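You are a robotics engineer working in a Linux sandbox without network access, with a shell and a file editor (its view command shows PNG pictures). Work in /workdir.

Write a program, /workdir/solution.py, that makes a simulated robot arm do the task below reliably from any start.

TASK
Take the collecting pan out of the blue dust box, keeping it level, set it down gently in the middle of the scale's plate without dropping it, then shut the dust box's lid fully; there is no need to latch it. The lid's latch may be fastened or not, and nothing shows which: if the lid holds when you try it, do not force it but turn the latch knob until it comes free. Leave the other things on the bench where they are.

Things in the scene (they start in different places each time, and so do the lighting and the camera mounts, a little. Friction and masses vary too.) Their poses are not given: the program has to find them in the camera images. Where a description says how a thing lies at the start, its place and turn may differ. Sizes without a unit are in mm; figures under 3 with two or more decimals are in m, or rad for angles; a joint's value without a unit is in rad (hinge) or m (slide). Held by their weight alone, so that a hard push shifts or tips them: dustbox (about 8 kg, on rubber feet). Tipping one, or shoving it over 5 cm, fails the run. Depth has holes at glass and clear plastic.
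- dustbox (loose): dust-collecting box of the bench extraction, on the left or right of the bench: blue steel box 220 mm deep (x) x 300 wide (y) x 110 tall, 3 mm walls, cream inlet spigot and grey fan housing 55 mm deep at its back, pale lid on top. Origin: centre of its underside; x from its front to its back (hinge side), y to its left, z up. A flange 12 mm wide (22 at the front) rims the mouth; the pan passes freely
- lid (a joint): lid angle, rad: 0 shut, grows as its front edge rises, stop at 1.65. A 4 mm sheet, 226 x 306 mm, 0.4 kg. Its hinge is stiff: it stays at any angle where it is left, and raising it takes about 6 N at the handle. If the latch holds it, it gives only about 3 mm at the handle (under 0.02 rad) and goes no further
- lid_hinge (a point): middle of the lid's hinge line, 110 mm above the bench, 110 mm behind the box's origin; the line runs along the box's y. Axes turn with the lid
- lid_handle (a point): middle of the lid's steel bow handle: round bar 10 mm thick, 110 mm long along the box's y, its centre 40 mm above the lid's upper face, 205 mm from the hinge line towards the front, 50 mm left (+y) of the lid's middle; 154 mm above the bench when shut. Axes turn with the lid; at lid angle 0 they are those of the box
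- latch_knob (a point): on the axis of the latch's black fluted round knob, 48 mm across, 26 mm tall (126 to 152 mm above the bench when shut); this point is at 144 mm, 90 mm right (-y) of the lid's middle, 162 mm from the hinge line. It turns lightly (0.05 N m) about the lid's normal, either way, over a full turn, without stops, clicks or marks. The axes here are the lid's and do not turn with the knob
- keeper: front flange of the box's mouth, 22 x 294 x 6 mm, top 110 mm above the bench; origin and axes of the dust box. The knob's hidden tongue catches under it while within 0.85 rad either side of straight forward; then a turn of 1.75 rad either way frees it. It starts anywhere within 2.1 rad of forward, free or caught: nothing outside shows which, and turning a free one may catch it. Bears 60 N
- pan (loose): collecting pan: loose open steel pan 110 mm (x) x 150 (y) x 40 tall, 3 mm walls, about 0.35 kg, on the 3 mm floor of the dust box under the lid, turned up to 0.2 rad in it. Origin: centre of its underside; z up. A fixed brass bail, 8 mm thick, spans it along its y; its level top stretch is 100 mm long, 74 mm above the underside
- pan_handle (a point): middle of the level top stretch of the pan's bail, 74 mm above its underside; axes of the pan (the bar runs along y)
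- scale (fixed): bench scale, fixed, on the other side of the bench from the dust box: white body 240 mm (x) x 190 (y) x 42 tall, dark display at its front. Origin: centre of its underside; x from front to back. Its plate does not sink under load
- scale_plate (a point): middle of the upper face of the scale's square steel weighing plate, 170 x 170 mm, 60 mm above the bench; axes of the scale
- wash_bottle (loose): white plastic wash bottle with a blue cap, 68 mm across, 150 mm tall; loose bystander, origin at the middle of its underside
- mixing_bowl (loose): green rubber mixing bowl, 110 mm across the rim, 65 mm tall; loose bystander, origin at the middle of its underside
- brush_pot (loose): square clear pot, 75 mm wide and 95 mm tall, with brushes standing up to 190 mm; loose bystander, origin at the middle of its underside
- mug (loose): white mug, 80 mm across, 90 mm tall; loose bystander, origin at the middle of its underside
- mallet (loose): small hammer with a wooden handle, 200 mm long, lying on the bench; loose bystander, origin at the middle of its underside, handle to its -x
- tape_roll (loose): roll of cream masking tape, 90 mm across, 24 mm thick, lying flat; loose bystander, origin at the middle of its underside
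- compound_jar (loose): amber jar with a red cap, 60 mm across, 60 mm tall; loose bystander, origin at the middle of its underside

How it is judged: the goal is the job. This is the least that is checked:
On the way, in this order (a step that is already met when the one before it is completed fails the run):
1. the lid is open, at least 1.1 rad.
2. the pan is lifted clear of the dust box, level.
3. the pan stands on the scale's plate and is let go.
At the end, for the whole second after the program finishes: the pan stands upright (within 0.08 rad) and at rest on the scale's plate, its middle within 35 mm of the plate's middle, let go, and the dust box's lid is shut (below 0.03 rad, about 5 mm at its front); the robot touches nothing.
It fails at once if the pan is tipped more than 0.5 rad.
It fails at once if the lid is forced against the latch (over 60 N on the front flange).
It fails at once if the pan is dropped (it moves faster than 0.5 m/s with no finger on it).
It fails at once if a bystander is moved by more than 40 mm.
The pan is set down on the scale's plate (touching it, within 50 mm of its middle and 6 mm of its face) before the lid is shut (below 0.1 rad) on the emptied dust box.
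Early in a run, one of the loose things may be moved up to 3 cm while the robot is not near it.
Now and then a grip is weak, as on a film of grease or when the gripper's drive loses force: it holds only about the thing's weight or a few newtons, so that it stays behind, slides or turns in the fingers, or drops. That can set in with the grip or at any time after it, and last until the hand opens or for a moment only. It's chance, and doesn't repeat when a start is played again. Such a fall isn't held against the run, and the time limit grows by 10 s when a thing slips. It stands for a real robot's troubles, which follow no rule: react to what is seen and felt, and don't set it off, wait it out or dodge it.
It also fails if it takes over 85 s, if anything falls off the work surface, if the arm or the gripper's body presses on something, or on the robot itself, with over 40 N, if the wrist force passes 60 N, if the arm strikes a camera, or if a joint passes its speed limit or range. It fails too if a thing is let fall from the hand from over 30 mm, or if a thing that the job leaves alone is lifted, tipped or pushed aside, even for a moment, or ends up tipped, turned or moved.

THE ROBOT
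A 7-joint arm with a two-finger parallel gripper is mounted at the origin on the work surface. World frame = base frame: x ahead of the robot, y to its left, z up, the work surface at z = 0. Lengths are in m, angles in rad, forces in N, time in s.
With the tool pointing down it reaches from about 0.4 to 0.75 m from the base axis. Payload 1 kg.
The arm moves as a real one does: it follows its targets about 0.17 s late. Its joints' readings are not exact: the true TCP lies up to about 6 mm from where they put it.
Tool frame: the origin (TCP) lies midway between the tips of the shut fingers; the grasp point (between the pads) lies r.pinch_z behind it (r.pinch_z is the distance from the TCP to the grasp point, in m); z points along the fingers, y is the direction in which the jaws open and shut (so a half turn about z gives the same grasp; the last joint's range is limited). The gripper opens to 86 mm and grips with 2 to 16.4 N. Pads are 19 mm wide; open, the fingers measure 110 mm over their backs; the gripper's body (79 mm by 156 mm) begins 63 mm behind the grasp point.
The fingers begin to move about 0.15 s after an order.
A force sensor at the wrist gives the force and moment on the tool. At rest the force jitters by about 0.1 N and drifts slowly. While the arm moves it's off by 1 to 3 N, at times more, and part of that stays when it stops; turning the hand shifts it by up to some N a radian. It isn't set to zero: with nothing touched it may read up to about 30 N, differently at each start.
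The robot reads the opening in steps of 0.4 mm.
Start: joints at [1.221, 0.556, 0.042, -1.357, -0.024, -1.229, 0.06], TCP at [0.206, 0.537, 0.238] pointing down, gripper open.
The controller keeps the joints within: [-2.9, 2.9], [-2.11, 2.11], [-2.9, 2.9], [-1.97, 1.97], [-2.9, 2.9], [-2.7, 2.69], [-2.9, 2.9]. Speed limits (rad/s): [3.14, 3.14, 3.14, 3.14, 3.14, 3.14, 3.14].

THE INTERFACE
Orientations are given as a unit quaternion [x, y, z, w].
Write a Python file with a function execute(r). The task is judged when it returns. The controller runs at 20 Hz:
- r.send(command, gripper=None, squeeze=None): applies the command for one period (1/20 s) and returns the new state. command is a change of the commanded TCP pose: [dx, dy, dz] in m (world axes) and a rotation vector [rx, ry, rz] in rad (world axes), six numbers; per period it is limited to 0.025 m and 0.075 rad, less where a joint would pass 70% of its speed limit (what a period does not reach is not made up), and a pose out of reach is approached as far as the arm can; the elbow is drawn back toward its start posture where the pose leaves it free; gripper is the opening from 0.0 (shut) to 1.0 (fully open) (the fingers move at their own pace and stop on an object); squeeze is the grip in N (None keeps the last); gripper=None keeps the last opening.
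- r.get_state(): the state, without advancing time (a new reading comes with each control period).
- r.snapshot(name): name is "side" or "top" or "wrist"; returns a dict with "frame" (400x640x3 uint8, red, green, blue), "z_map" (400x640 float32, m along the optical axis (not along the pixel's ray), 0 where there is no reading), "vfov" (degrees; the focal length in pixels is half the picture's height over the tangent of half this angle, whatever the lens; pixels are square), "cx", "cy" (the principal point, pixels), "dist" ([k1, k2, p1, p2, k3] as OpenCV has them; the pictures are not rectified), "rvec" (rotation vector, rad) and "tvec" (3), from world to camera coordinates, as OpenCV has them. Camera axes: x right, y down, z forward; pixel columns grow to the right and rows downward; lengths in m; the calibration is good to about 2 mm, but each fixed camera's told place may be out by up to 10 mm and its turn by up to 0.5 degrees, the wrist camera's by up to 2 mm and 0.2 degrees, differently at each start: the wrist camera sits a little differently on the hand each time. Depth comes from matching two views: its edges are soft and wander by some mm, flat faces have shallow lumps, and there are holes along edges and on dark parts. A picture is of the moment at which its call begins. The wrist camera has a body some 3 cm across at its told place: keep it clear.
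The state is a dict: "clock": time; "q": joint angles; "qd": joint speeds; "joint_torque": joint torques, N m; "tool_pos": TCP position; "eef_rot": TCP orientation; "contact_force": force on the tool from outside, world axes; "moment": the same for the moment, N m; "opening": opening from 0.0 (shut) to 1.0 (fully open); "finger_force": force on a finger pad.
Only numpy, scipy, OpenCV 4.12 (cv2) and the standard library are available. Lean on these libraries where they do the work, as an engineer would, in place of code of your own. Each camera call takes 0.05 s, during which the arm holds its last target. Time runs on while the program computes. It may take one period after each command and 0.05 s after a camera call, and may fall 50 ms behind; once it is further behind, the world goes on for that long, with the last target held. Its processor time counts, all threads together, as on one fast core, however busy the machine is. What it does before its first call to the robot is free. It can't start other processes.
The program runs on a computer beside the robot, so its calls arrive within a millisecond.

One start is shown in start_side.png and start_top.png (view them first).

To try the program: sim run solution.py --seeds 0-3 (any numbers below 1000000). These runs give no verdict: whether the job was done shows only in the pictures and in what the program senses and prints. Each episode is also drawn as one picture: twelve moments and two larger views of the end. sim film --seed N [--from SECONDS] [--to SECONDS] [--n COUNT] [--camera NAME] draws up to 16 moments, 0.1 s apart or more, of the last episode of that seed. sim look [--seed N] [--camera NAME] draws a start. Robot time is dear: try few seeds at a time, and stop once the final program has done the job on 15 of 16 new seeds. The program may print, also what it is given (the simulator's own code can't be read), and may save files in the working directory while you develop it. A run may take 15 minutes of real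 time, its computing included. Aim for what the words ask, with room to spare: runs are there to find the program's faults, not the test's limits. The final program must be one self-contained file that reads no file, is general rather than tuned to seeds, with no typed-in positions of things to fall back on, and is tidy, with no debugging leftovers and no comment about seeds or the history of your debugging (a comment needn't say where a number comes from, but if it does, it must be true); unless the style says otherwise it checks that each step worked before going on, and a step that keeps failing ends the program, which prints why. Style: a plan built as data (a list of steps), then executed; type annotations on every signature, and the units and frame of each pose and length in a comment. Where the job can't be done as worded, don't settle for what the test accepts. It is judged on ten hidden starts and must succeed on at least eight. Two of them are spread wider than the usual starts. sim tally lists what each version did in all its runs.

View /workdir/start_side.png

View /workdir/start_top.png

```bash
cd /workdir; ls -la; sim --help; sim run --help; sim film --help; sim look --help; nproc; python3 -c "import matplotlib; print(1)"
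```

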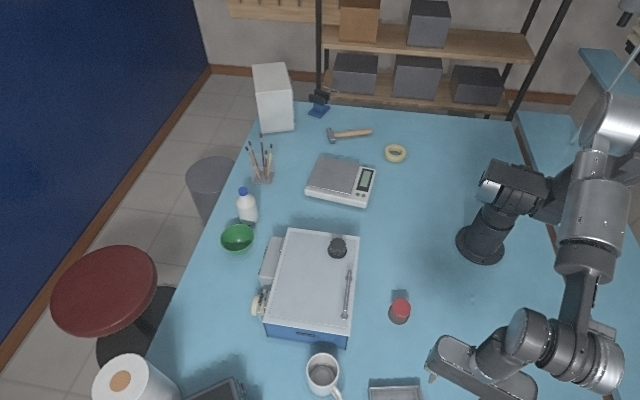

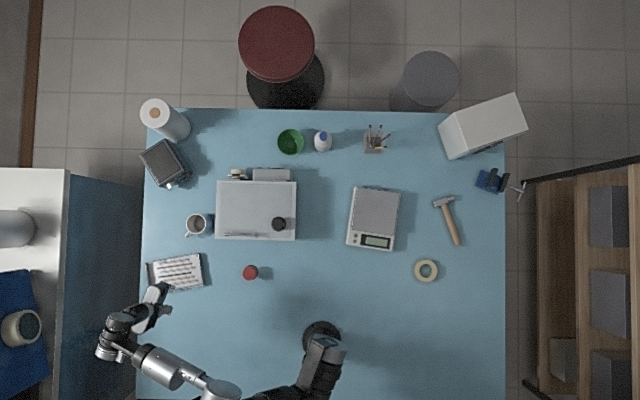

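```text
total 716
drwxr-xr-x  3 agent agent   4096 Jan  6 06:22 .
drwxr-xr-x 23 root  root    4096 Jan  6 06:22 ..
drwxr-xr-x  2 agent agent   4096 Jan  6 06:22 pics
-rw-r--r--  1 agent agent 343765 Jan  1  1970 start_side.png
-rw-r--r--  1 agent agent 373096 Jan  1  1970 start_top.png
usage: sim [-h] {run,look,film,tally} ...

positional arguments:
  {run,look,film,tally}

options:
  -h, --help            show this help message and exit
usage: sim run [-h] [--seeds SEEDS] [--film] program

positional arguments:
  program

options:
  -h, --help     show this help message and exit
  --seeds SEEDS
  --film
usage: sim film [-h] [--seed SEED] [--from START] [--to STOP] [--n N]
                [--camera CAMERA]

options:
  -h, --help       show this help message and exit
  --seed SEED
  --from START
  --to STOP
  --n N
  --camera CAMERA
usage: sim look [-h] [--seed SEED] [--camera CAMERA]

options:
  -h, --help       show this help message and exit
  --seed SEED
  --camera CAMERA
4
Traceback (most recent call last):
  File "<string>", line 1, in <module>
    import matplotlib; print(1)
    ^^^^^^^^^^^^^^^^^
ModuleNotFoundError: No module named 'matplotlib'
```

```bash
cd /workdir; for s in 1 2 3 4 5 6; do sim look --seed $s --camera top; done; sim look --seed 1 --camera wrist; ls pics; python3 -c "import cv2, scipy; print(cv2.__version__, scipy.__version__)"; sim tally
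```

```text
picture: /workdir/pics/look_1.png
picture: /workdir/pics/look_2.png
picture: /workdir/pics/look_3.png
picture: /workdir/pics/look_4.png
picture: /workdir/pics/look_5.png
picture: /workdir/pics/look_6.png
picture: /workdir/pics/look_7.png
look_1.png
look_2.png
look_3.png
look_4.png
look_5.png
look_6.png
look_7.png
4.12.0 1.16.1
no runs yet
```

```bash
cd /workdir; python3 -c "
import cv2,numpy as np
I=[cv2.imread(f'pics/look_{i}.png') for i in range(1,8)]
print([i.shape for i in I])
I=[cv2.resize(i,(640,400)) for i in I]+[np.zeros((400,640,3),np.uint8)]
cv2.imwrite('m.png',np.vstack([np.hstack(I[i:i+2]) for i in range(0,8,2)]))"
```

View /workdir/m.png

```text
[(400, 640, 3), (400, 640, 3), (400, 640, 3), (400, 640, 3), (400, 640, 3), (400, 640, 3), (400, 640, 3)]
```

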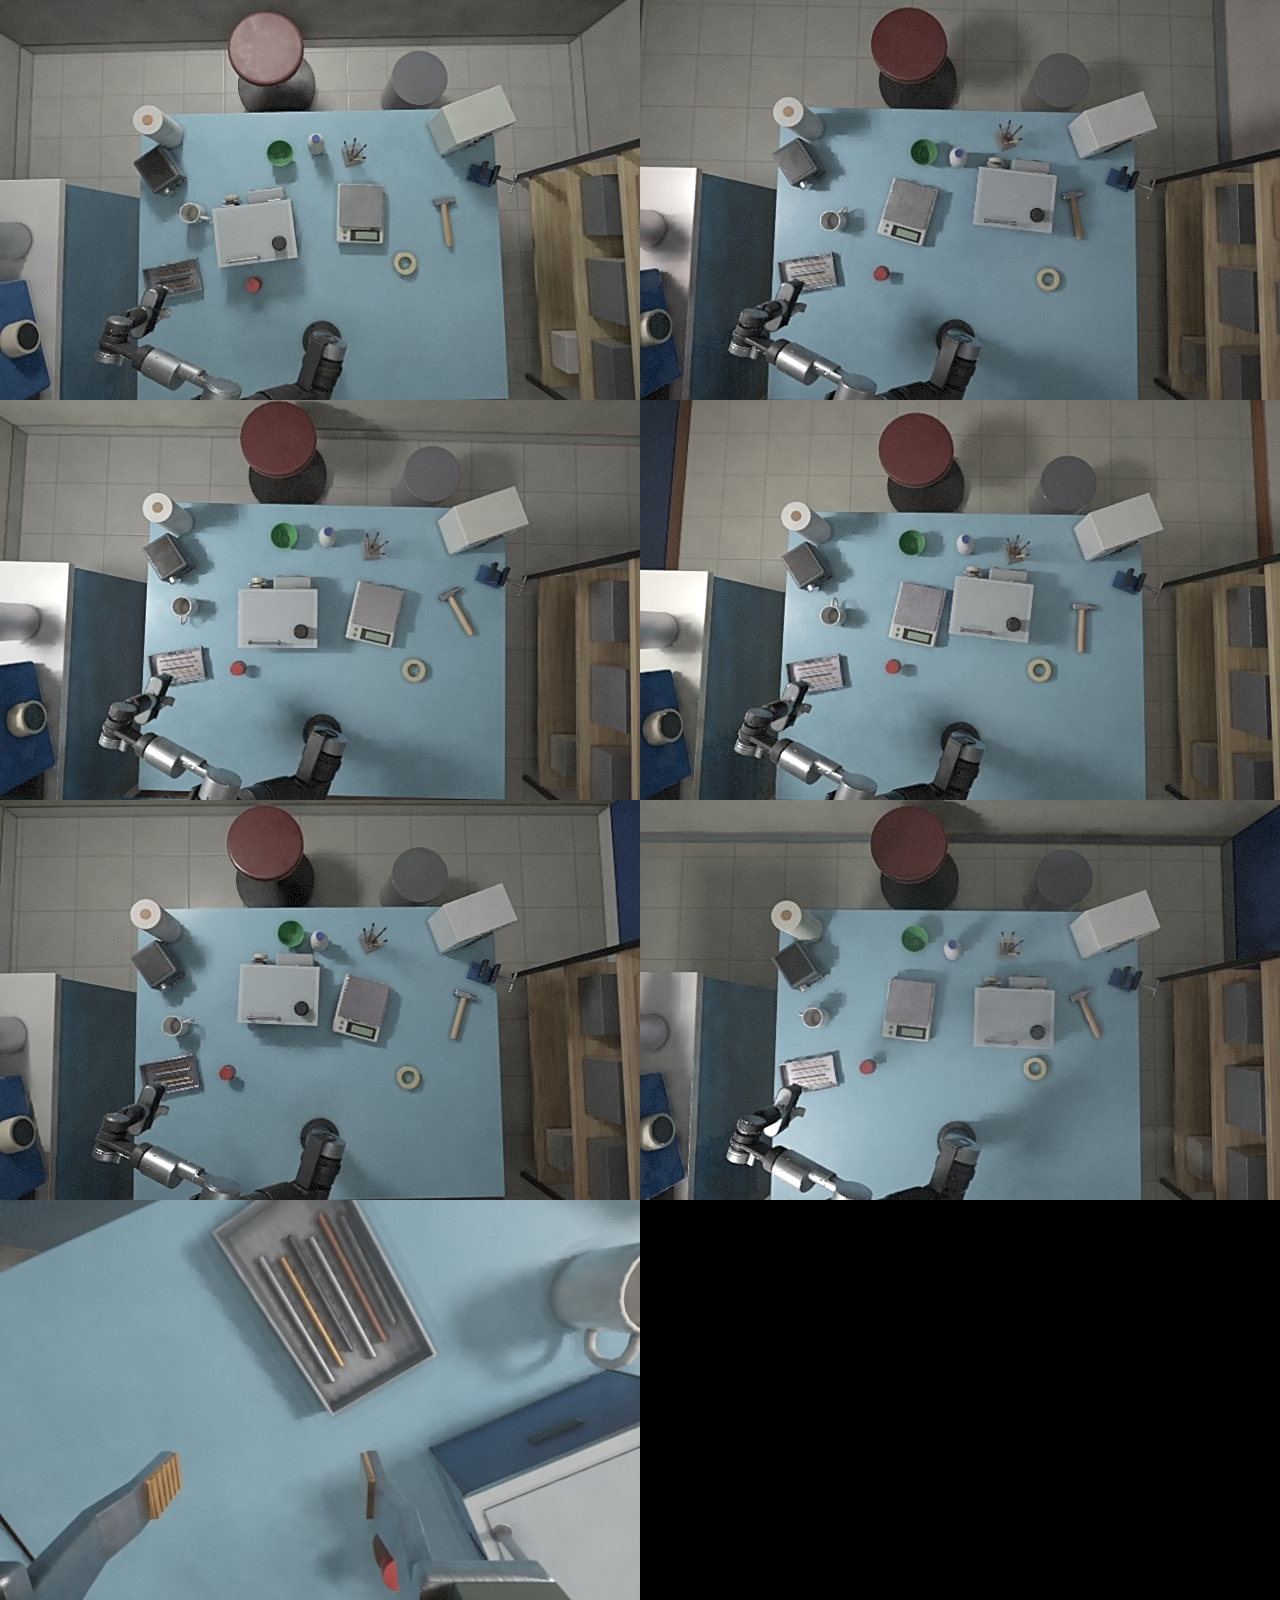

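```bash
cd /workdir; mkdir -p data; cat > probe.py <<'E'
import numpy as np, pickle, time
from scipy.spatial.transform import Rotation as R
def execute(r):
    log=[];snaps={}
    s=r.get_state(); print(s, r.pinch_z, [a for a in dir(r) if not a.startswith('_')])
    for n in ('top','side','wrist'): snaps[n]=(r.snapshot(n),r.get_state())
    p=np.array(s['tool_pos']);Rc=R.from_quat(s['eef_rot'])
    print(Rc.as_matrix())
    def go(p1,R1,T):
        nonlocal p,Rc
        p0=p.copy();R0=Rc;rv=(R1*R0.inv()).as_rotvec();n=int(T*20)
        for i in range(1,n+1):
            u=i/n;u=u*u*(3-2*u)
            pn=p0+(np.array(p1)-p0)*u;Rn=R.from_rotvec(rv*u)*R0
            s=r.send(np.r_[pn-p,(Rn*Rc.inv()).as_rotvec()]);p=pn;Rc=Rn;log.append((p,Rc.as_quat(),s))
        for i in range(10):
            s=r.send(np.zeros(6));log.append((p,Rc.as_quat(),s))
        print(round(s['clock'],2),np.round(s['q'],2),np.round(s['tool_pos']-p,4),np.round((R.from_quat(s['eef_rot'])*Rc.inv()).as_rotvec(),3),np.round(s['contact_force'],1))
    R0=Rc
    go([.25,.45,.35],R0,1)
    Rd=R.from_matrix(np.array([[-1,0,0],[0,1,0],[0,0,-1.]]))
    if Rd.apply([1,0,0])@R0.apply([1,0,0])<0: Rd=R.from_euler('z',np.pi)*Rd
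    go([.45,.17,.33],Rd,2.5); snaps['w1']=(r.snapshot('wrist'),r.get_state());snaps['s1']=(r.snapshot('side'),r.get_state())
    go([.45,-.17,.33],Rd,2); snaps['w2']=(r.snapshot('wrist'),r.get_state())
    go([.45,-.17,.33],R.from_euler('z',1.57)*Rd,2); snaps['w3']=(r.snapshot('wrist'),r.get_state());snaps['s3']=(r.snapshot('side'),r.get_state())
    go([.6,-.17,.36],R.from_euler('y',-.7)*R.from_euler('z',1.57)*Rd,2);snaps['s4']=(r.snapshot('side'),r.get_state())
    go([.45,.17,.33],R.from_euler('z',1.57)*Rd,2.5);snaps['w5']=(r.snapshot('wrist'),r.get_state())
    go([.45,.17,.33],Rd,2)
    go([.45,.17,.33],R.from_euler('z',-1.57)*Rd,2);snaps['w6']=(r.snapshot('wrist'),r.get_state());snaps['s6']=(r.snapshot('side'),r.get_state())
    go([.6,.17,.36],R.from_euler('y',-.7)*R.from_euler('z',-1.57)*Rd,2);snaps['s7']=(r.snapshot('side'),r.get_state())
    go([.55,.0,.40],R.from_euler('x',.5)*Rd,2.5)
    for g in (0,1):
        o=[r.send(np.zeros(6),gripper=g,squeeze=16)['opening'] for i in range(25)];print(np.round(o,2))
    pickle.dump((log,snaps),open('data/probe.pkl','wb'))
E
sim run probe.py --seeds 0
```

```text
seed 0: ran (30.0 s, 0.05 s of it while the program computed)
  peaks (forces smoothed over 0.04 s; joint_speed as a share of its limit): {'wrist_N': 0.75, 'joint_speed': 0.59}
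  printed:
    {'clock': 0.0, 'q': array([ 1.22050895,  0.55586678,  0.04356142, -1.35713908, -0.0216187 ,
           -1.22934824,  0.06033087]), 'qd': array([-0.00690248, -0.00114139, -0.00439296,  0.00157101, -0.00161827,
            0.00246573,  0.00047382]), 'joint_torque': array([-1.37951004e-01, -4.00937050e+01, -1.66946702e+00,  1.25600675e+01,
           -6.36812184e-01, -1.94450335e-02,  6.33493590e-02]), 'tool_pos': array([0.20503105, 0.53714914, 0.23821168]), 'eef_rot': array([ 0.82408126,  0.56647009, -0.00089948, -0.00095505]), 'contact_force': array([  6.24950497,  12.06010296, -20.20376912]), 'moment': array([ 0.29734704, -0.3749498 , -0.13328257]), 'finger_force': 0.0, 'opening': 0.9988543371522095} 0.0115 ['Unreachable', 'get_state', 'pinch_z', 'send', 'snapshot']
    [[ 3.58221665e-01  9.33633045e-01 -2.56450749e-03]
     [ 9.33636481e-01 -3.58221459e-01  5.55028930e-04]
     [-4.00468263e-04 -2.59314113e-03 -9.99996558e-01]]
    1.65 [ 1.1   0.37  0.01 -1.33 -0.   -1.44 -0.09] [ 0.001  -0.0005 -0.0001] [-0.001 -0.002 -0.001] [  6.2  12.5 -20.3]
    4.65 [ 0.57  0.37 -0.23 -1.42  0.08 -1.37  0.34] [ 0.0029  0.0009 -0.0006] [-0.003 -0.    -0.   ] [  7.2  11.3 -20.5]
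    7.25 [-0.17  0.36 -0.2  -1.43  0.07 -1.36 -0.37] [ 0.0021  0.0001 -0.0004] [-0.001 -0.     0.002] [  6.9  11.5 -20.6]
    9.8 [-0.36  0.29  0.06 -1.49 -0.02 -1.35 -1.86] [ 0.0003 -0.0014  0.0006] [-0.002 -0.002 -0.   ] [  5.6  11.9 -20.3]
    12.4 [-0.39  0.23  0.05 -1.66  0.38 -0.62 -2.16] [0.0012 0.     0.0012] [ 0.001 -0.004  0.001] [  5.4  12.4 -20.5]
    15.45 [ 0.35  0.29  0.09 -1.5  -0.03 -1.35 -1.13] [0.0011 0.0002 0.0003] [ 0.001 -0.003 -0.001] [  5.8  12.2 -20.3]
    18.0 [ 0.52  0.35 -0.15 -1.44  0.05 -1.36  0.37] [ 0.0022  0.0009 -0.0006] [-0.003  0.001  0.   ] [  6.9  11.5 -20.2]
    20.5 [ 0.59  0.38 -0.26 -1.41  0.1  -1.37  1.9 ] [ 0.0017  0.0003 -0.0008] [-0.002  0.005  0.   ] [  6.2   9.6 -20.4]
    23.1 [ 0.73  0.34 -0.37 -1.66 -0.28 -0.53  2.19] [ 0.001  -0.0003  0.0005] [ 0.     0.003 -0.   ] [  6.   10.  -19.9]
    26.15 [-0.38  0.45  0.27 -1.1   0.38 -1.67 -0.11] [ 0.0011 -0.0004  0.0002] [-0.003 -0.    -0.001] [  7.1  11.2 -20. ]
    [1.   1.   1.   0.95 0.87 0.77 0.67 0.56 0.45 0.35 0.24 0.13 0.05 0.02
     0.   0.   0.   0.   0.   0.   0.   0.   0.   0.   0.  ]
    [0.   0.   0.   0.05 0.14 0.24 0.34 0.44 0.55 0.66 0.76 0.87 0.95 0.98
     0.99 1.   1.   1.   1.   1.   1.   1.   1.   1.   1.  ]
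seed 0 drawn, picture: /workdir/pics/film_1_0.png
1 run
```

View /workdir/pics/film_1_0.png

```bash
cd /workdir; cat > v.py <<'E'
import pickle,numpy as np,cv2
from scipy.spatial.transform import Rotation as R
np.set_printoptions(precision=4,suppress=True)
log,sn=pickle.load(open('data/probe.pkl','rb'))
rows=[]
for k,(s,st) in sn.items():
    Rc=R.from_rotvec(np.ravel(s['rvec']));c=-Rc.inv().apply(np.ravel(s['tvec']))
    print(k,s['vfov'],s['cx'],s['cy'],s['dist'],c)
    if k[0]=='w':
        Rt=R.from_quat(st['eef_rot']);print(Rt.inv().apply(c-st['tool_pos']));print((Rt.inv()*Rc.inv()).as_matrix())
def zi(s,lo,hi):
    z=s['z_map'];f=200/np.tan(np.radians(s['vfov'])/2);K=np.array([[f,0,s['cx']],[0,f,s['cy']],[0,0,1]])
    u,v=np.meshgrid(np.arange(640.),np.arange(400.));n=cv2.undistortPoints(np.stack([u,v],-1).reshape(-1,1,2),K,np.array(s['dist'])).reshape(400,640,2)
    P=np.dstack([n*z[...,None],z]);P=(P-np.ravel(s['tvec']))@R.from_rotvec(np.ravel(s['rvec'])).as_matrix()
    im=cv2.applyColorMap(np.clip((P[...,2]-lo)/(hi-lo)*255,0,255).astype(np.uint8),cv2.COLORMAP_TURBO);im[z==0]=0;return im
cv2.imwrite('m.png',np.vstack([np.hstack([sn[k][0]['frame'][...,::-1],zi(sn[k][0],-.02,.18)]) for k in ['top','side','w1','w2','w5']]))
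cv2.imwrite('m2.png',np.vstack([np.hstack([sn[k][0]['frame'][...,::-1] for k in kk]) for kk in [['s1','s3'],['s4','s6'],['s7','w6']]]))
E
python3 v.py
```

View /workdir/m.png

View /workdir/m2.png

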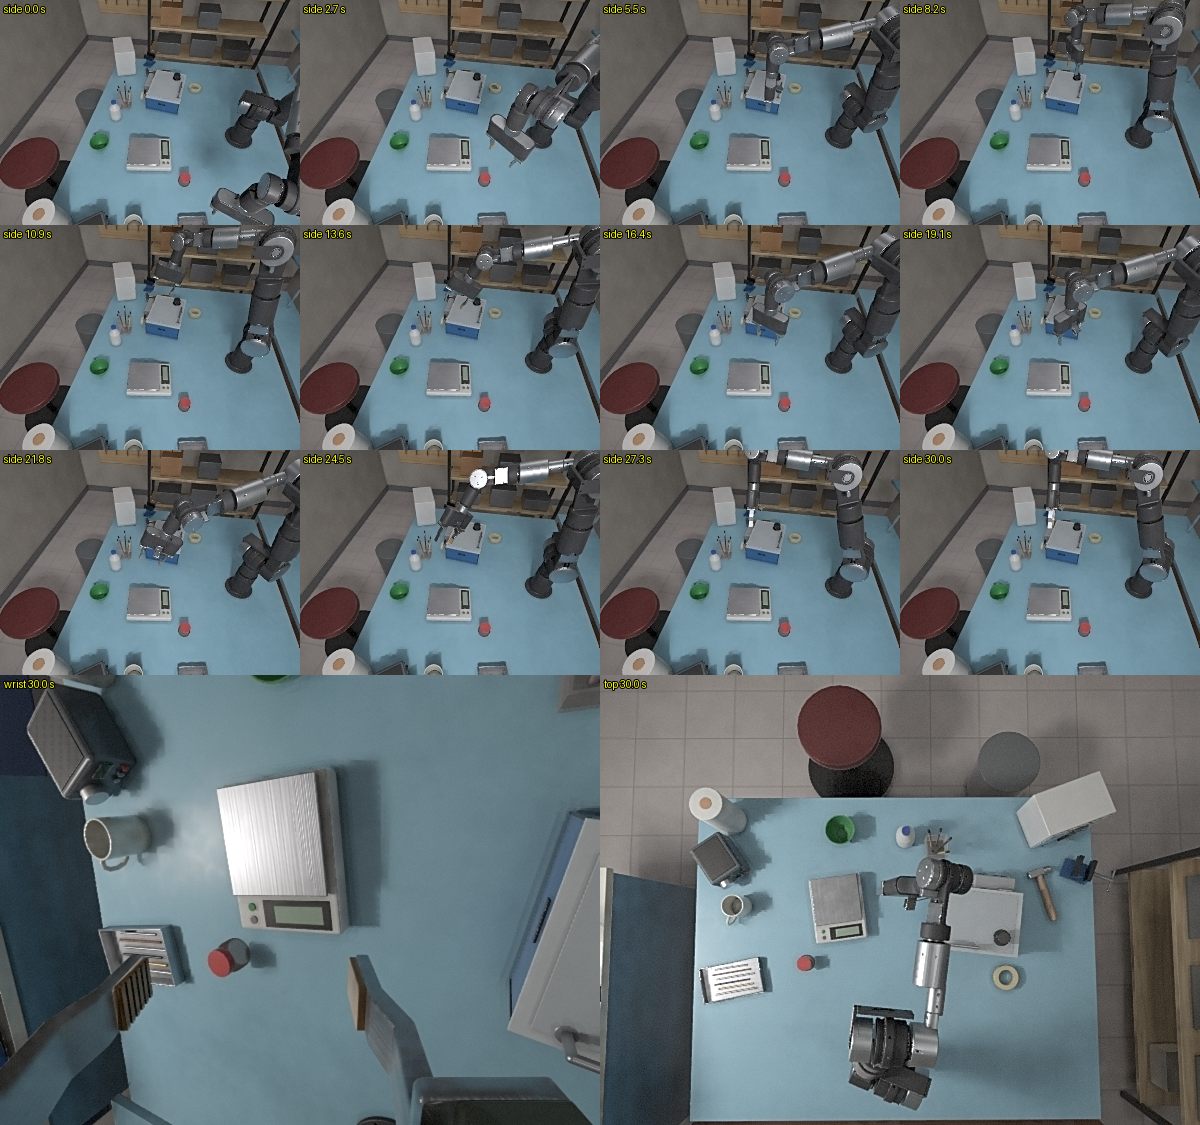

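```text
top 55.57516151262281 321.2586783968527 202.31060639230643 [-0.0117  0.      0.      0.      0.    ] [ 0.4568 -0.0129  1.5548]
side 60.06538980369454 318.7943231432124 201.552439349996 [-0.0075  0.      0.      0.      0.    ] [0.4498 0.7284 0.9684]
wrist 61.67447080836463 319.187987977159 200.90091792541665 [-0.0063  0.      0.      0.      0.    ] [0.2532 0.5994 0.3826]
[ 0.0753  0.0225 -0.1445]
[[ 0.0004 -0.9579 -0.287 ]
 [ 1.      0.0004  0.    ]
 [ 0.0001 -0.287   0.9579]]
w1 61.67447080836463 319.187987977159 200.90091792541665 [-0.0063  0.      0.      0.      0.    ] [0.5282 0.1489 0.474 ]
[ 0.0755  0.0221 -0.1438]
[[ 0.0007 -0.9577 -0.2877]
 [ 1.      0.0007  0.0001]
 [ 0.0001 -0.2877  0.9577]]
s1 60.06538980369454 318.7943231432124 201.552439349996 [-0.0075  0.      0.      0.      0.    ] [0.4498 0.7284 0.9684]
w2 61.67447080836463 319.187987977159 200.90091792541665 [-0.0063  0.      0.      0.      0.    ] [ 0.5274 -0.1919  0.4742]
[ 0.075   0.0222 -0.1447]
[[ 0.0009 -0.9581 -0.2865]
 [ 1.      0.001  -0.0002]
 [ 0.0004 -0.2865  0.9581]]
w3 61.67447080836463 319.187987977159 200.90091792541665 [-0.0063  0.      0.      0.      0.    ] [ 0.4726 -0.0959  0.475 ]
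[ 0.075   0.0225 -0.1444]
[[ 0.0007 -0.9577 -0.2877]
 [ 1.      0.0008 -0.0003]
 [ 0.0006 -0.2877  0.9577]]
s3 60.06538980369454 318.7943231432124 201.552439349996 [-0.0075  0.      0.      0.      0.    ] [0.4498 0.7284 0.9684]
s4 60.06538980369454 318.7943231432124 201.552439349996 [-0.0075  0.      0.      0.      0.    ] [0.4498 0.7284 0.9684]
w5 61.67447080836463 319.187987977159 200.90091792541665 [-0.0063  0.      0.      0.      0.    ] [0.4733 0.2453 0.4749]
[ 0.0753  0.0224 -0.1445]
[[ 0.0004 -0.958  -0.2869]
 [ 1.      0.0005 -0.    ]
 [ 0.0002 -0.2869  0.958 ]]
w6 61.67447080836463 319.187987977159 200.90091792541665 [-0.0063  0.      0.      0.      0.    ] [0.4301 0.0952 0.4739]
[ 0.0754  0.0227 -0.1446]
[[ 0.0006 -0.9579 -0.287 ]
 [ 1.      0.0007  0.    ]
 [ 0.0002 -0.287   0.9579]]
s6 60.06538980369454 318.7943231432124 201.552439349996 [-0.0075  0.      0.      0.      0.    ] [0.4498 0.7284 0.9684]
s7 60.06538980369454 318.7943231432124 201.552439349996 [-0.0075  0.      0.      0.      0.    ] [0.4498 0.7284 0.9684]
```

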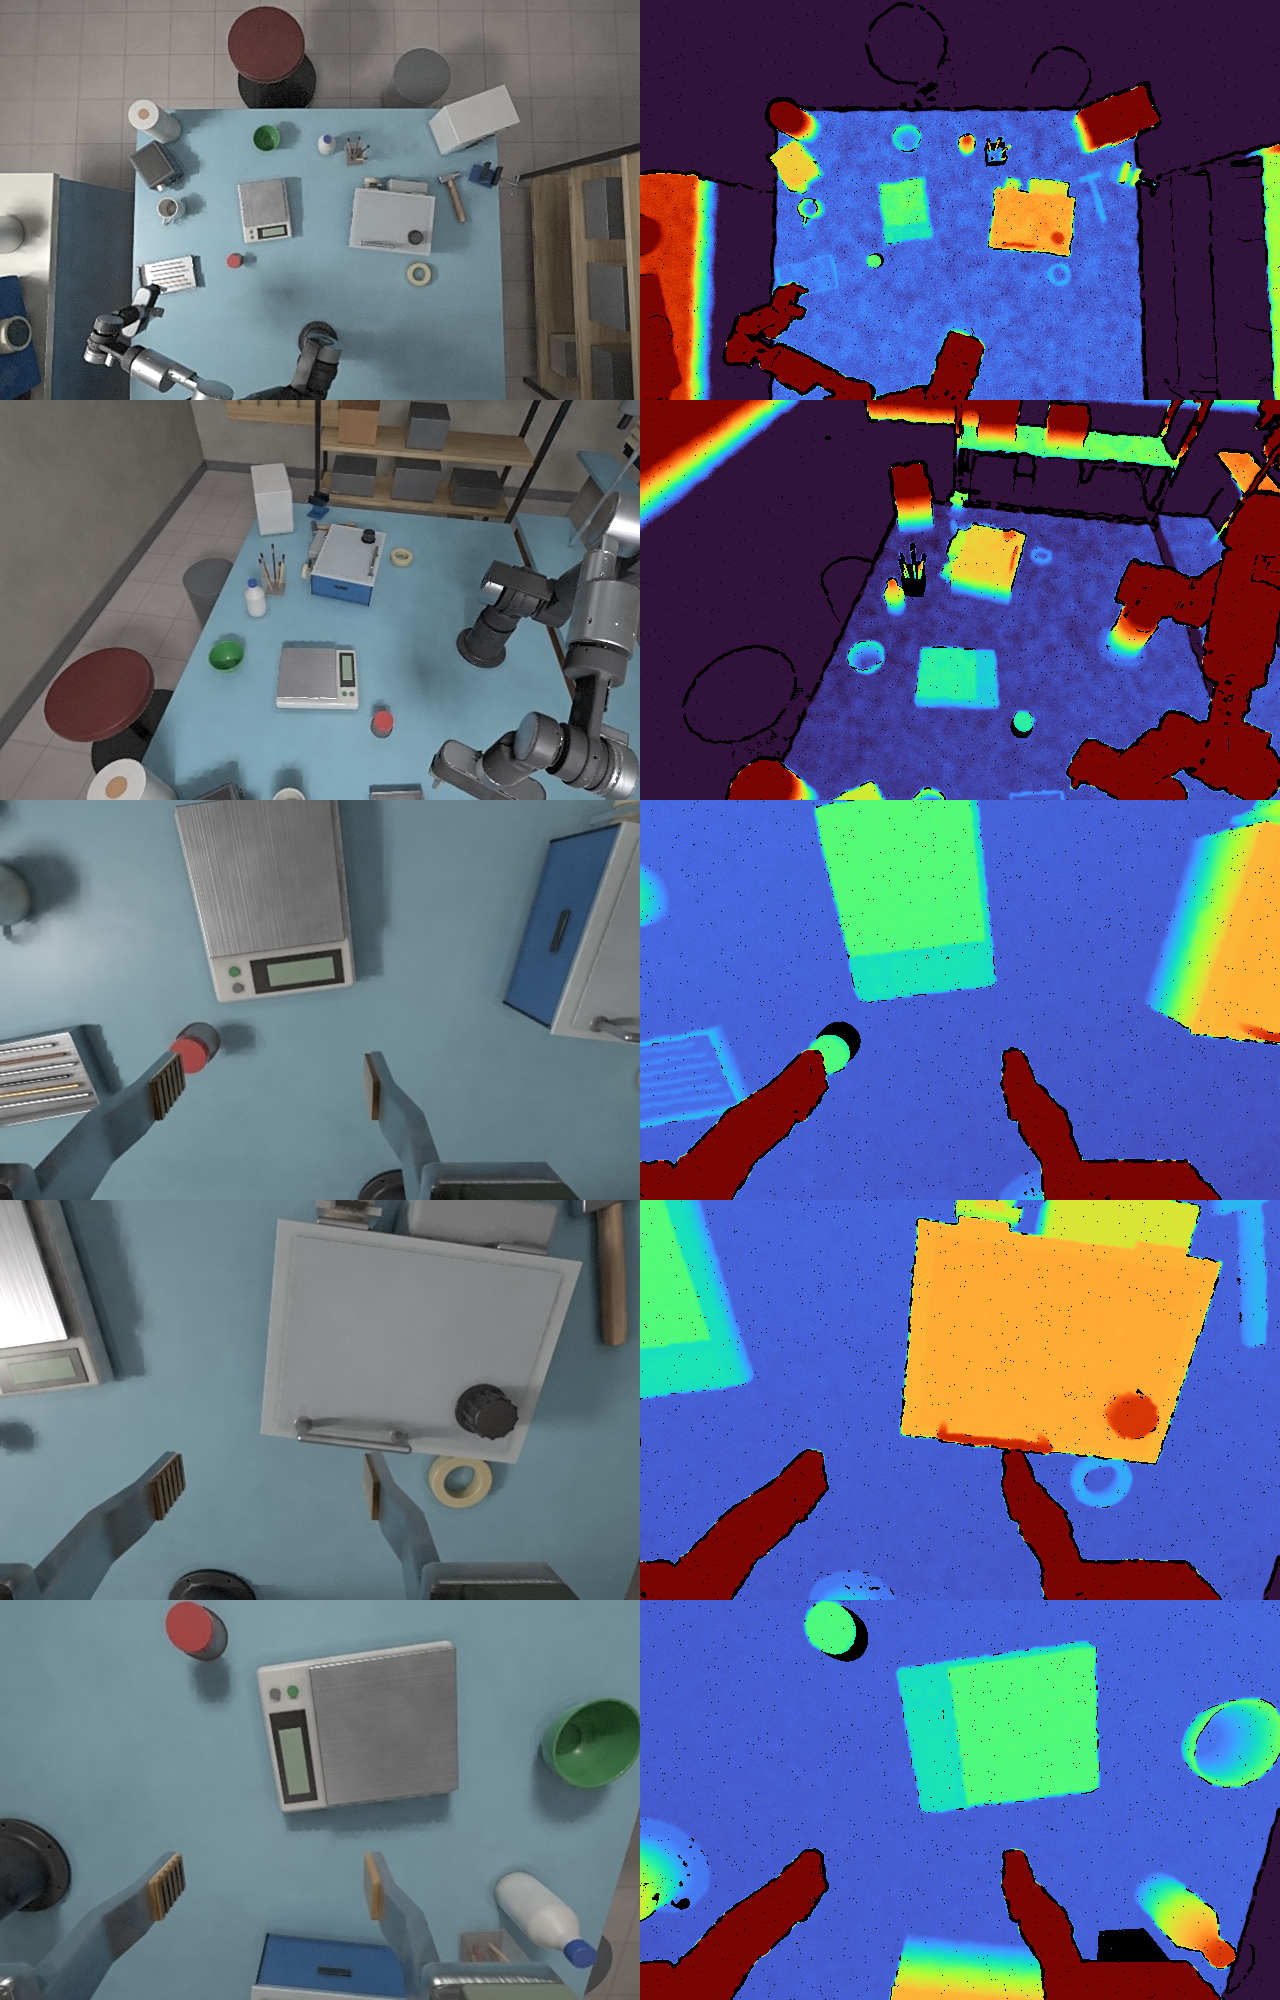

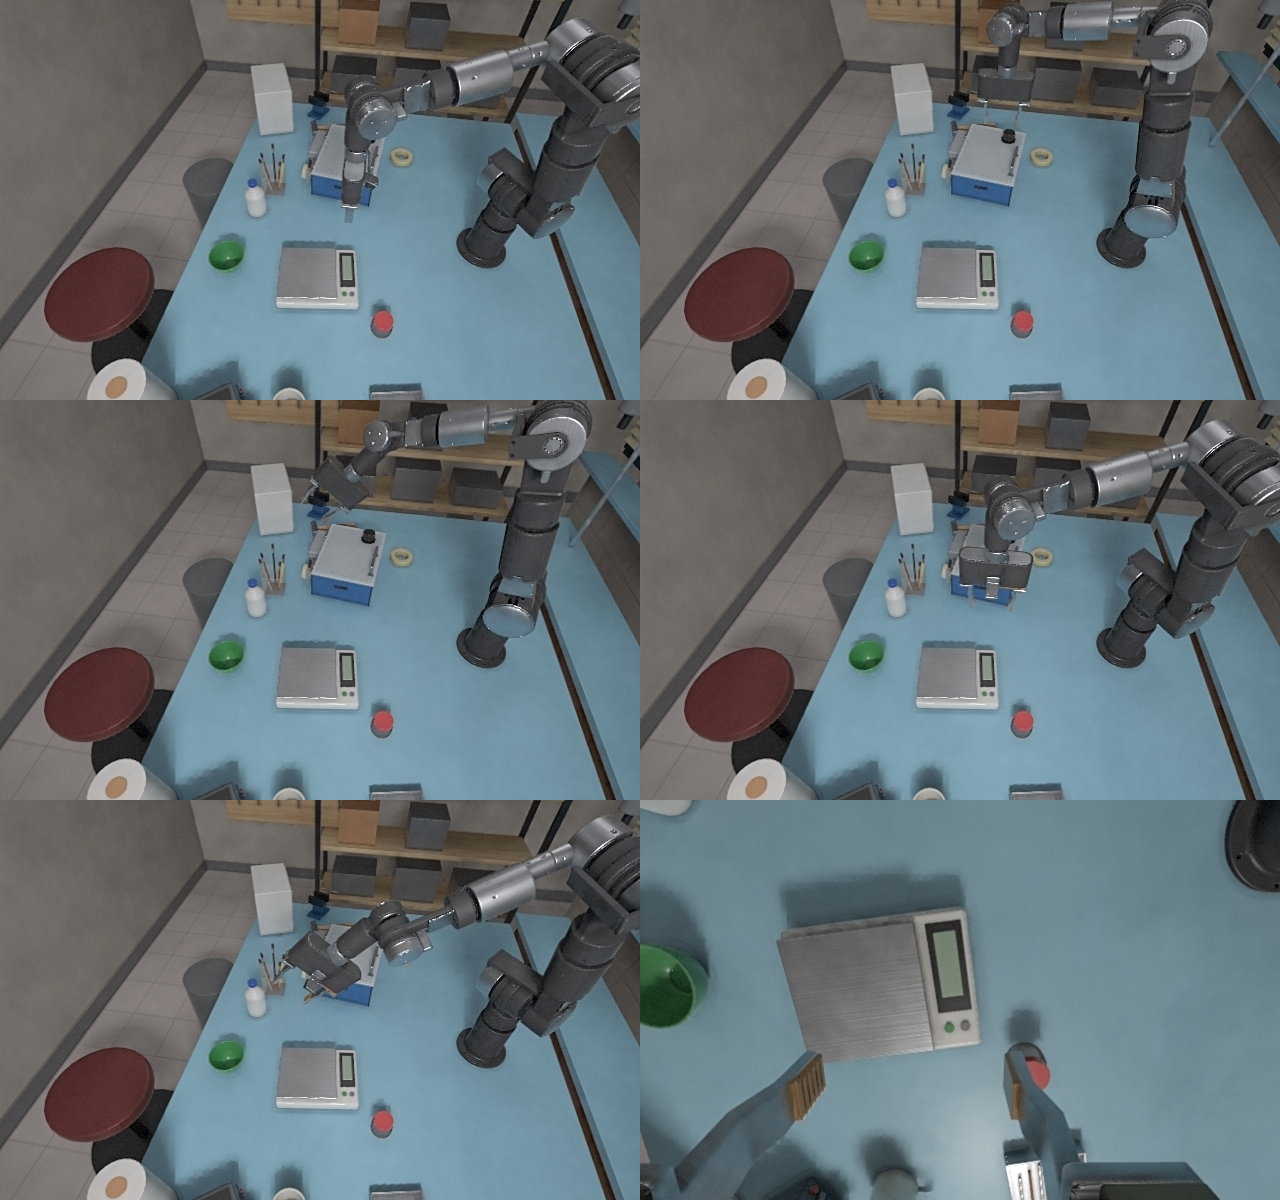

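```bash
cd /workdir; cat > kin.py <<'E'
import pickle,numpy as np
from scipy.spatial.transform import Rotation as R
from scipy.optimize import least_squares
np.set_printoptions(precision=4,suppress=True,linewidth=160)
def fk(q,x,sg):
    q=np.atleast_2d(q);Rm=R.identity(len(q));p=np.zeros((len(q),3))
    offs=[[0,0,0],[0,0,x[0]],[0,0,0],[x[1],0,x[2]],[x[3],0,x[4]],[0,x[7],0],[x[5],0,0]]
    for i in range(7):
        p=p+Rm.apply(offs[i]);ax=np.array([0,0,1.]) if i%2==0 else np.array([0,1.,0])
        Rm=Rm*R.from_rotvec(np.outer(q[:,i]*sg[i],ax))
    return p+Rm.apply([0,0,x[6]]),Rm*R.from_euler('z',x[8])
if __name__=='__main__':
    import itertools
    log,sn=pickle.load(open('data/probe.pkl','rb'))
    Q=np.array([l[2]['q'] for l in log])[::5];P=np.array([l[2]['tool_pos'] for l in log])[::5];O=R.from_quat([l[2]['eef_rot'] for l in log][::5])
    best=[]
    for s in itertools.product([1,-1],repeat=6):
        sg=(1,)+s
        def res(x):
            p,o=fk(Q,x,sg);return np.r_[(p-P).ravel(),.3*(o*O.inv()).as_rotvec().ravel()]
        r=least_squares(res,[.3,0,.4,0,.4,0,.2,0,1.],max_nfev=20);best.append((r.cost,sg,r.x))
    best.sort(key=lambda b:b[0]);print(best[:3]);pickle.dump(best[0],open('data/kin.pkl','wb'))
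    s=sn['w2'][0];st=sn['w2'][1]
    import cv2
    z=s['z_map'];f=200/np.tan(np.radians(s['vfov'])/2)
    u,v=np.meshgrid(np.arange(640.),np.arange(400.));Pw=np.dstack([(u-s['cx'])/f*z,(v-s['cy'])/f*z,z])[(z>0)&(z<.2)]
    Pw=(Pw-np.ravel(s['tvec']))@R.from_rotvec(np.ravel(s['rvec'])).as_matrix();T=R.from_quat(st['eef_rot']).inv().apply(Pw-st['tool_pos'])
    for z0 in np.arange(0.005,-.1,-.005):
        m=(T[:,2]<z0)&(T[:,2]>z0-.005)
        for sg in (-1,1):
            k=m&(T[:,1]*sg>0)
            if k.sum()>10:print(round(z0,3),sg,np.percentile(T[k,1],[3,97]),np.percentile(T[k,0],[3,97]),end=' | ')
        print()
    for l in log[30:90:3]: print(l[0],l[2]['tool_pos']-l[0],l[2]['contact_force'])
E
python3 kin.py
```

```text
[(np.float64(0.009621365927010732), (1, 1, 1, -1, 1, -1, 1), array([ 0.3458,  0.0279,  0.447 ,  0.054 ,  0.3378,  0.0069,  0.3068, -0.024 ,  3.1416])), (np.float64(0.6728971227806312), (1, 1, 1, -1, -1, -1, 1), array([ 0.4527,  0.0939, -0.0651, -0.1471,  0.3168, -0.0951,  0.1121,  0.0027,  3.1788])), (np.float64(1.1472066729057033), (1, 1, -1, -1, 1, -1, 1), array([-1.1914, -0.1997,  1.1951, -0.6432,  0.155 ,  0.0257,  0.2558, -0.0537,  3.2898]))]
0.005 -1 [-0.1027 -0.0436] [-0.0386  0.0061] | 0.005 1 [0.0442 0.0692] [-0.0784  0.0062] | 
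0.0 -1 [-0.0615 -0.042 ] [-0.0269  0.0078] | 0.0 1 [0.0439 0.1092] [-0.0553  0.008 ] | 
-0.005 -1 [-0.0652 -0.0411] [-0.0163  0.0082] | -0.005 1 [0.0431 0.053 ] [-0.0183  0.0086] | 
-0.01 -1 [-0.0563 -0.0411] [-0.0143  0.0079] | -0.01 1 [0.0428 0.0542] [-0.0236  0.0084] | 
-0.015 -1 [-0.0522 -0.0412] [-0.0127  0.0081] | -0.015 1 [0.0429 0.0602] [-0.0297  0.0084] | 
-0.02 -1 [-0.0604 -0.0413] [-0.0134  0.0082] | -0.02 1 [0.043  0.0556] [-0.0121  0.0085] | 
-0.025 -1 [-0.0573 -0.0413] [-0.0117  0.0078] | -0.025 1 [0.0432 0.0521] [-0.0105  0.0082] | 
-0.03 -1 [-0.061 -0.044] [-0.018   0.0081] | -0.03 1 [0.0456 0.0565] [-0.017   0.0085] | 
-0.035 -1 [-0.0551 -0.044 ] [-0.0112  0.0082] | -0.035 1 [0.046  0.0568] [-0.0116  0.0085] | 
-0.04 -1 [-0.0543 -0.0452] [-0.0103  0.0081] | -0.04 1 [0.0473 0.0588] [-0.012   0.0086] | 
-0.045 -1 [-0.0541 -0.0464] [-0.0102  0.0081] | -0.045 1 [0.0486 0.0566] [-0.0125  0.0085] | 
-0.05 -1 [-0.0557 -0.0473] [-0.0095  0.0082] | -0.05 1 [0.0497 0.0587] [-0.0169  0.0086] | 
-0.055 -1 [-0.0548 -0.0465] [-0.0099  0.0083] | -0.055 1 [0.0491 0.0736] [-0.0071  0.0089] | 
-0.06 -1 [-0.0539 -0.0459] [-0.009   0.0082] | -0.06 1 [0.0482 0.0564] [-0.008   0.0089] | 
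-0.065 -1 [-0.0522 -0.0452] [-0.0078  0.0083] | -0.065 1 [0.0476 0.0668] [-0.0057  0.0088] | 
-0.07 -1 [-0.052  -0.0445] [-0.0033  0.0088] | -0.07 1 [0.047  0.0746] [-0.0022  0.0103] | 
-0.075 -1 [-0.0494 -0.0439] [0.0013 0.0127] | -0.075 1 [0.0465 0.0813] [0.0024 0.0154] | 
-0.08 -1 [-0.049  -0.0431] [0.0071 0.0178] | -0.08 1 [0.046  0.0734] [0.0098 0.018 ] | 
-0.085 -1 [-0.0469 -0.0431] [0.0117 0.0179] | -0.085 1 [0.0463 0.0733] [0.0132 0.0181] | 
-0.09 1 [0.0527 0.0736] [0.0165 0.0184] | 

[0.2502 0.4497 0.35  ] [ 0.0008 -0.0002 -0.    ] [  6.2115  12.2932 -20.5017]
[0.2536 0.4449 0.3496] [-0.0021  0.0042  0.0008] [  6.3713  12.4893 -20.7189]
[0.2607 0.4351 0.3489] [-0.0051  0.0106  0.0032] [  6.1599  12.6718 -20.0346]
[0.2708 0.4209 0.3479] [-0.0084  0.0141  0.0024] [  5.5329  13.0156 -20.8528]
[0.2835 0.4031 0.3466] [-0.0111  0.0175  0.0022] [  5.9959  13.2842 -19.7181]
[0.2983 0.3823 0.3452] [-0.0134  0.0205  0.0022] [  6.0422  13.084  -20.6135]
[0.3147 0.3594 0.3435] [-0.0151  0.0229  0.0022] [  5.9119  11.459  -20.5064]
[0.3321 0.3351 0.3418] [-0.0162  0.0246  0.0023] [  7.0414  13.1302 -21.3553]
[0.35 0.31 0.34] [-0.0168  0.0255  0.0023] [  7.0637  11.3931 -19.8825]
[0.3679 0.2849 0.3382] [-0.017   0.0258  0.0023] [  6.6276  11.0383 -19.3942]
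[0.3853 0.2606 0.3365] [-0.0167  0.025   0.0036] [  6.377   11.2566 -20.4531]
[0.4017 0.2377 0.3348] [-0.0161  0.0231  0.0058] [  6.4689  10.363  -19.6605]
[0.4165 0.2169 0.3334] [-0.0164  0.02    0.0039] [  7.6392  12.1202 -21.0487]
[0.4292 0.1991 0.3321] [-0.0152  0.0166  0.0028] [  6.3897  11.4207 -20.9334]
[0.4393 0.1849 0.3311] [-0.0115  0.0139  0.0023] [  7.4355  10.9088 -19.795 ]
[0.4464 0.1751 0.3304] [-0.0074  0.0104  0.0012] [  7.0545  11.6576 -20.6805]
[0.4498 0.1703 0.33  ] [-0.003   0.0047  0.0007] [  7.3702  10.8607 -20.376 ]
[0.45 0.17 0.33] [ 0.0006 -0.0013  0.0007] [  7.4682  10.4419 -19.9671]
[0.45 0.17 0.33] [ 0.0013  0.0005 -0.0004] [  6.6463  11.4248 -20.5312]
[0.45 0.17 0.33] [ 0.0024  0.0005 -0.001 ] [  7.1861  11.4317 -20.456 ]
```

```bash
cd /workdir; cat > kin.py <<'E'
import pickle,numpy as np
from scipy.spatial.transform import Rotation as R
from scipy.optimize import least_squares
np.set_printoptions(precision=3,suppress=True,linewidth=160)
sg=(1,1,1,-1,1,-1,1)
def fk(q,x):
    q=np.atleast_2d(q);Rm=R.identity(len(q));p=np.zeros((len(q),3))
    offs=[[0,0,0],[x[9],0,x[0]],[0,x[8],0],[x[1],0,x[2]],[x[3],x[10],x[4]],[0,0,0],[x[5],x[7],0]]
    for i in range(7):
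        p=p+Rm.apply(offs[i]);ax=np.array([0,0,1.]) if i%2==0 else np.array([0,1.,0])
        Rm=Rm*R.from_rotvec(np.outer(q[:,i]*sg[i],ax))
    return p+Rm.apply([0,0,x[6]]),Rm*R.from_euler('z',np.pi)
log,sn=pickle.load(open('data/probe.pkl','rb'))
Q=np.array([l[2]['q'] for l in log])[::5];P=np.array([l[2]['tool_pos'] for l in log])[::5];O=R.from_quat([l[2]['eef_rot'] for l in log][::5])
def res(x):
    p,o=fk(Q,x);return np.r_[(p-P).ravel(),.3*(o*O.inv()).as_rotvec().ravel()]
r=least_squares(res,[.3,0,.4,0,.4,0,.2,0,0,0,0]);print(r.cost,r.x);X=r.x
q0=np.array([1.221, 0.556, 0.042, -1.357, -0.024, -1.229, 0.06]);lim=np.array([2.9,2.11,2.9,1.97,2.9,2.69,2.9])
def ik(p,o,g):
    def f(q):
        a,b=fk(q,X);return np.r_[a[0]-p,.3*(b*o.inv()).as_rotvec()[0],.002*(q[2]-q0[2])]
    r=least_squares(f,g,bounds=(-lim,lim));return r.x,np.linalg.norm(r.fun[:6])
D=R.from_matrix(np.diag([1,-1,-1.]))
for p,t in [((.35,.1,.15),0),((.33,.1,.25),0),((.35,.1,.35),0),((.35,.1,.42),0),((.45,.1,.45),0),((.65,.3,.07),0),((.68,.3,.35),0),((.75,.25,.32),0),((.78,.3,.32),0),((.78,.3,.32),.3),((.78,.3,.38),.3),((.82,.3,.38),.3),((.85,.3,.38),.4)]:
    q,e=ik(np.array(p),R.from_euler('y',-t)*R.from_euler('z',1.57)*D,[.3,.3,0,-1.4,0,-1.3,-1.2]);print(p,t,q,round(e,4))
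E
python3 kin.py
```

```text
2.060088696848053e-30 [ 0.282  0.     0.453  0.     0.352  0.     0.309 -0.046  0.094  0.    -0.073]
(0.35, 0.1, 0.15) 0 [ 0.78   0.468 -0.572 -1.97   0.347 -0.8   -1.558] 0.0
(0.33, 0.1, 0.25) 0 [ 0.511  0.121 -0.159 -1.97   0.022 -1.053 -1.229] 0.0
(0.35, 0.1, 0.35) 0 [ 0.304  0.034  0.042 -1.753 -0.001 -1.354 -1.223] 0.0
(0.35, 0.1, 0.42) 0 [ 0.304  0.016  0.042 -1.572 -0.001 -1.554 -1.224] 0.0
(0.45, 0.1, 0.45) 0 [ 0.241  0.237  0.042 -1.228 -0.01  -1.677 -1.29 ] 0.0
(0.65, 0.3, 0.07) 0 [ 0.449  1.027  0.042 -0.938 -0.039 -1.177 -1.084] 0.0
(0.68, 0.3, 0.35) 0 [ 0.161  1.016  1.781 -0.347 -1.559 -2.142 -0.999] 0.008
(0.75, 0.25, 0.32) 0 [ 0.073  1.072  1.805 -0.344 -1.616 -2.048 -1.108] 0.0297
(0.78, 0.3, 0.32) 0 [ 0.12   1.088  1.808 -0.342 -1.636 -1.965 -1.07 ] 0.0592
(0.78, 0.3, 0.32) 0.3 [ 0.2    1.035  1.441 -0.337 -1.425 -1.772 -1.05 ] 0.0011
(0.78, 0.3, 0.38) 0.3 [ 0.16   1.008  1.755 -0.342 -1.704 -1.856 -1.079] 0.0185
(0.82, 0.3, 0.38) 0.3 [ 0.142  1.028  1.767 -0.34  -1.723 -1.783 -1.1  ] 0.0414
(0.85, 0.3, 0.38) 0.4 [ 0.145  1.044  1.752 -0.338 -1.761 -1.68  -1.11 ] 0.0387
```

```bash
cd /workdir; cat > base.py <<'E'
from __future__ import annotations
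from dataclasses import dataclass
from functools import lru_cache
import cv2, numpy as np
from scipy.spatial.transform import Rotation

@dataclass(frozen=True)
class Pose:
    pos: np.ndarray
    rot: Rotation
    def to_world(self,p): return self.pos+self.rot.apply(p)
    def to_local(self,p): return (np.asarray(p)-self.pos)@self.rot.as_matrix()
@lru_cache
def rays(vfov,cx,cy,dist):
    f=200/np.tan(np.radians(vfov)/2);K=np.array([[f,0,cx],[0,f,cy],[0,0,1]])
    g=np.dstack(np.meshgrid(np.arange(640,dtype=np.float32),np.arange(400,dtype=np.float32)))
    return np.dstack([cv2.undistortPoints(g.reshape(-1,1,2),K,np.array(dist)).reshape(400,640,2),np.ones((400,640),np.float32)])
def cloud(s):
    z=s['z_map'];P=rays(s['vfov'],s['cx'],s['cy'],tuple(s['dist']))*z[...,None]
    P=(P-np.ravel(s['tvec']))@Rotation.from_rotvec(np.ravel(s['rvec'])).as_matrix()
    return P,z>0
def rect(s,h,size):
    P,ok=cloud(s)
    b=P[::4,::4][ok[::4,::4]];b=b[(b[:,0]>.1)&(b[:,0]<.9)&(abs(b[:,1])<.65)]
    c=np.zeros(3)
    for tol in (.03,.012,.006):
        A=np.c_[b[:,:2],np.ones(len(b))];k=abs(b[:,2]-A@c)<tol;c=np.linalg.lstsq(A[k],b[k,2],rcond=None)[0]
    H=P[...,2]-P[...,:2]@c[:2]-c[2]
    m=(ok&(abs(H-h)<.008)).astype(np.uint8)
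    m2=cv2.morphologyEx(m,cv2.MORPH_CLOSE,np.ones((3,3)))
    n=int(.02*335/np.median(s['z_map'][m>0]))|1
    m2=cv2.morphologyEx(m2,cv2.MORPH_OPEN,np.ones((n,n)))
    N,L,st,_=cv2.connectedComponentsWithStats(m2);out=[]
    for i in range(1,N):
        if st[i,4]<500: continue
        p=P[(L==i)&(m>0)];(x,y),(a,b_),ang=cv2.minAreaRect(p[:,:2].astype(np.float32))
        if ang>45: ang-=90;a,b_=b_,a
        out.append((abs(a-size[0])+abs(b_-size[1]),x,y,np.median(p[:,2]),np.radians(ang),a,b_))
    return np.array(min(out)) if out else None
E
cat base.py > probe2.py; cat >> probe2.py <<'E'
def execute(r):
    import pickle,time
    s=r.snapshot('top');print(np.round(rect(s,.114,(.226,.306)),3),np.round(rect(s,.06,(.17,.17)),3))
E
sed -i '1d' probe2.py; sim run probe2.py --seeds 0-15 | grep -E '\[|rror'
python3 -c "
from base import *
import pickle
log,sn=pickle.load(open('data/probe.pkl','rb'))
for k in ('top','w2','w3'):print(k,rect(sn[k][0],.114,(.226,.306)).round(4))
for k in ('top','w5','w6'):print(k,rect(sn[k][0],.06,(.17,.17)).round(4))
P,ok=cloud(sn['w2'][0]);e=rect(sn['w2'][0],.114,(.226,.306));B=Pose(np.array([e[1],e[2],e[3]-.114]),Rotation.from_euler('z',e[4]));L=B.to_local(P[ok])
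k=L[(L[:,2]>.147)&(L[:,2]<.17)&(L[:,1]<-.04)&(abs(L[:,0])<.1)];print(np.percentile(k,[2,50,98],axis=0))
k=L[(L[:,2]>.147)&(L[:,2]<.17)&(L[:,1]>-.03)&(abs(L[:,0]+.09)<.02)];print(np.percentile(k,[2,50,98],axis=0))
k=L[(L[:,2]>.109)&(L[:,2]<.12)&(abs(L[:,1])<.05)];print(np.percentile(k,[.3,50,99.7],axis=0))
"
```

```text
    [ 0.011  0.484 -0.284  0.12  -0.102  0.23   0.299] [0.007 0.559 0.216 0.064 0.11  0.174 0.167]
    [0.006 0.439 0.267 0.114 0.085 0.229 0.303] [ 0.002  0.531 -0.15   0.055 -0.032  0.169  0.169]
    [ 0.011  0.577 -0.222  0.119 -0.102  0.23   0.299] [ 0.023  0.545  0.197  0.063 -0.181  0.188  0.175]
    [0.01  0.471 0.173 0.114 0.024 0.226 0.297] [ 0.012  0.523 -0.218  0.059 -0.188  0.177  0.175]
    [ 0.01   0.531 -0.113  0.108 -0.097  0.228  0.298] [ 0.012  0.537  0.177  0.051 -0.144  0.174  0.178]
    [ 0.016  0.577  0.151  0.113 -0.038  0.232  0.295] [ 0.024  0.534 -0.18   0.057 -0.288  0.192  0.171]
    [ 0.004  0.504 -0.222  0.124 -0.008  0.227  0.303] [ 0.004  0.554  0.185  0.065 -0.072  0.17   0.167]
    [ 0.007  0.505  0.292  0.115 -0.042  0.229  0.302] [ 0.007  0.546 -0.165  0.061  0.191  0.173  0.174]
    [ 0.012  0.495 -0.225  0.118  0.056  0.23   0.297] [ 0.005  0.552  0.177  0.061 -0.054  0.168  0.173]
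    [0.016 0.557 0.159 0.115 0.056 0.23  0.293] [ 0.005  0.561 -0.19   0.058  0.225  0.171  0.174]
    [ 0.008  0.54  -0.278  0.111 -0.077  0.23   0.303] [0.008 0.536 0.181 0.058 0.182 0.168 0.176]
    [ 0.006  0.57  -0.172  0.115 -0.102  0.226  0.3  ] [ 0.01   0.512  0.205  0.058 -0.133  0.177  0.173]
    [ 0.012  0.518  0.197  0.116 -0.04   0.231  0.299] [ 0.009  0.528 -0.165  0.058 -0.242  0.174  0.175]
    [ 0.011  0.54   0.14   0.123 -0.036  0.233  0.302] [ 0.006  0.559 -0.172  0.067 -0.358  0.17   0.176]
    [0.011 0.428 0.294 0.122 0.073 0.223 0.298] [ 0.009  0.551 -0.187  0.067  0.131  0.166  0.175]
    [ 0.022  0.512 -0.243  0.115 -0.088  0.236  0.294] [ 0.008  0.54   0.175  0.06  -0.073  0.177  0.171]
top [ 0.0085  0.4828 -0.285   0.1196 -0.1073  0.2295  0.301 ]
w2 [ 0.0133  0.4759 -0.2924  0.1185 -0.1191  0.2355  0.3098]
w3 [ 0.0114  0.4795 -0.2939  0.1186 -0.1227  0.2334  0.31  ]
top [0.0073 0.5597 0.2171 0.0639 0.1099 0.1735 0.1662]
w5 [0.003  0.5565 0.2097 0.0623 0.1352 0.1709 0.1721]
w6 [0.005  0.5576 0.2132 0.063  0.1315 0.1733 0.1718]
[[-0.07090135 -0.10462766  0.14734421]
 [-0.05197504 -0.08545141  0.14917224]
 [-0.0335242  -0.06665068  0.15076216]]
[[-0.09959926 -0.00267621  0.14776772]
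 [-0.09310629  0.04943087  0.15478647]
 [-0.09044455  0.10860879  0.15712635]]
[[-0.11010284 -0.04967595  0.11034687]
 [ 0.01473763  0.00020119  0.11412909]
 [ 0.10754454  0.04970856  0.116855  ]]
```

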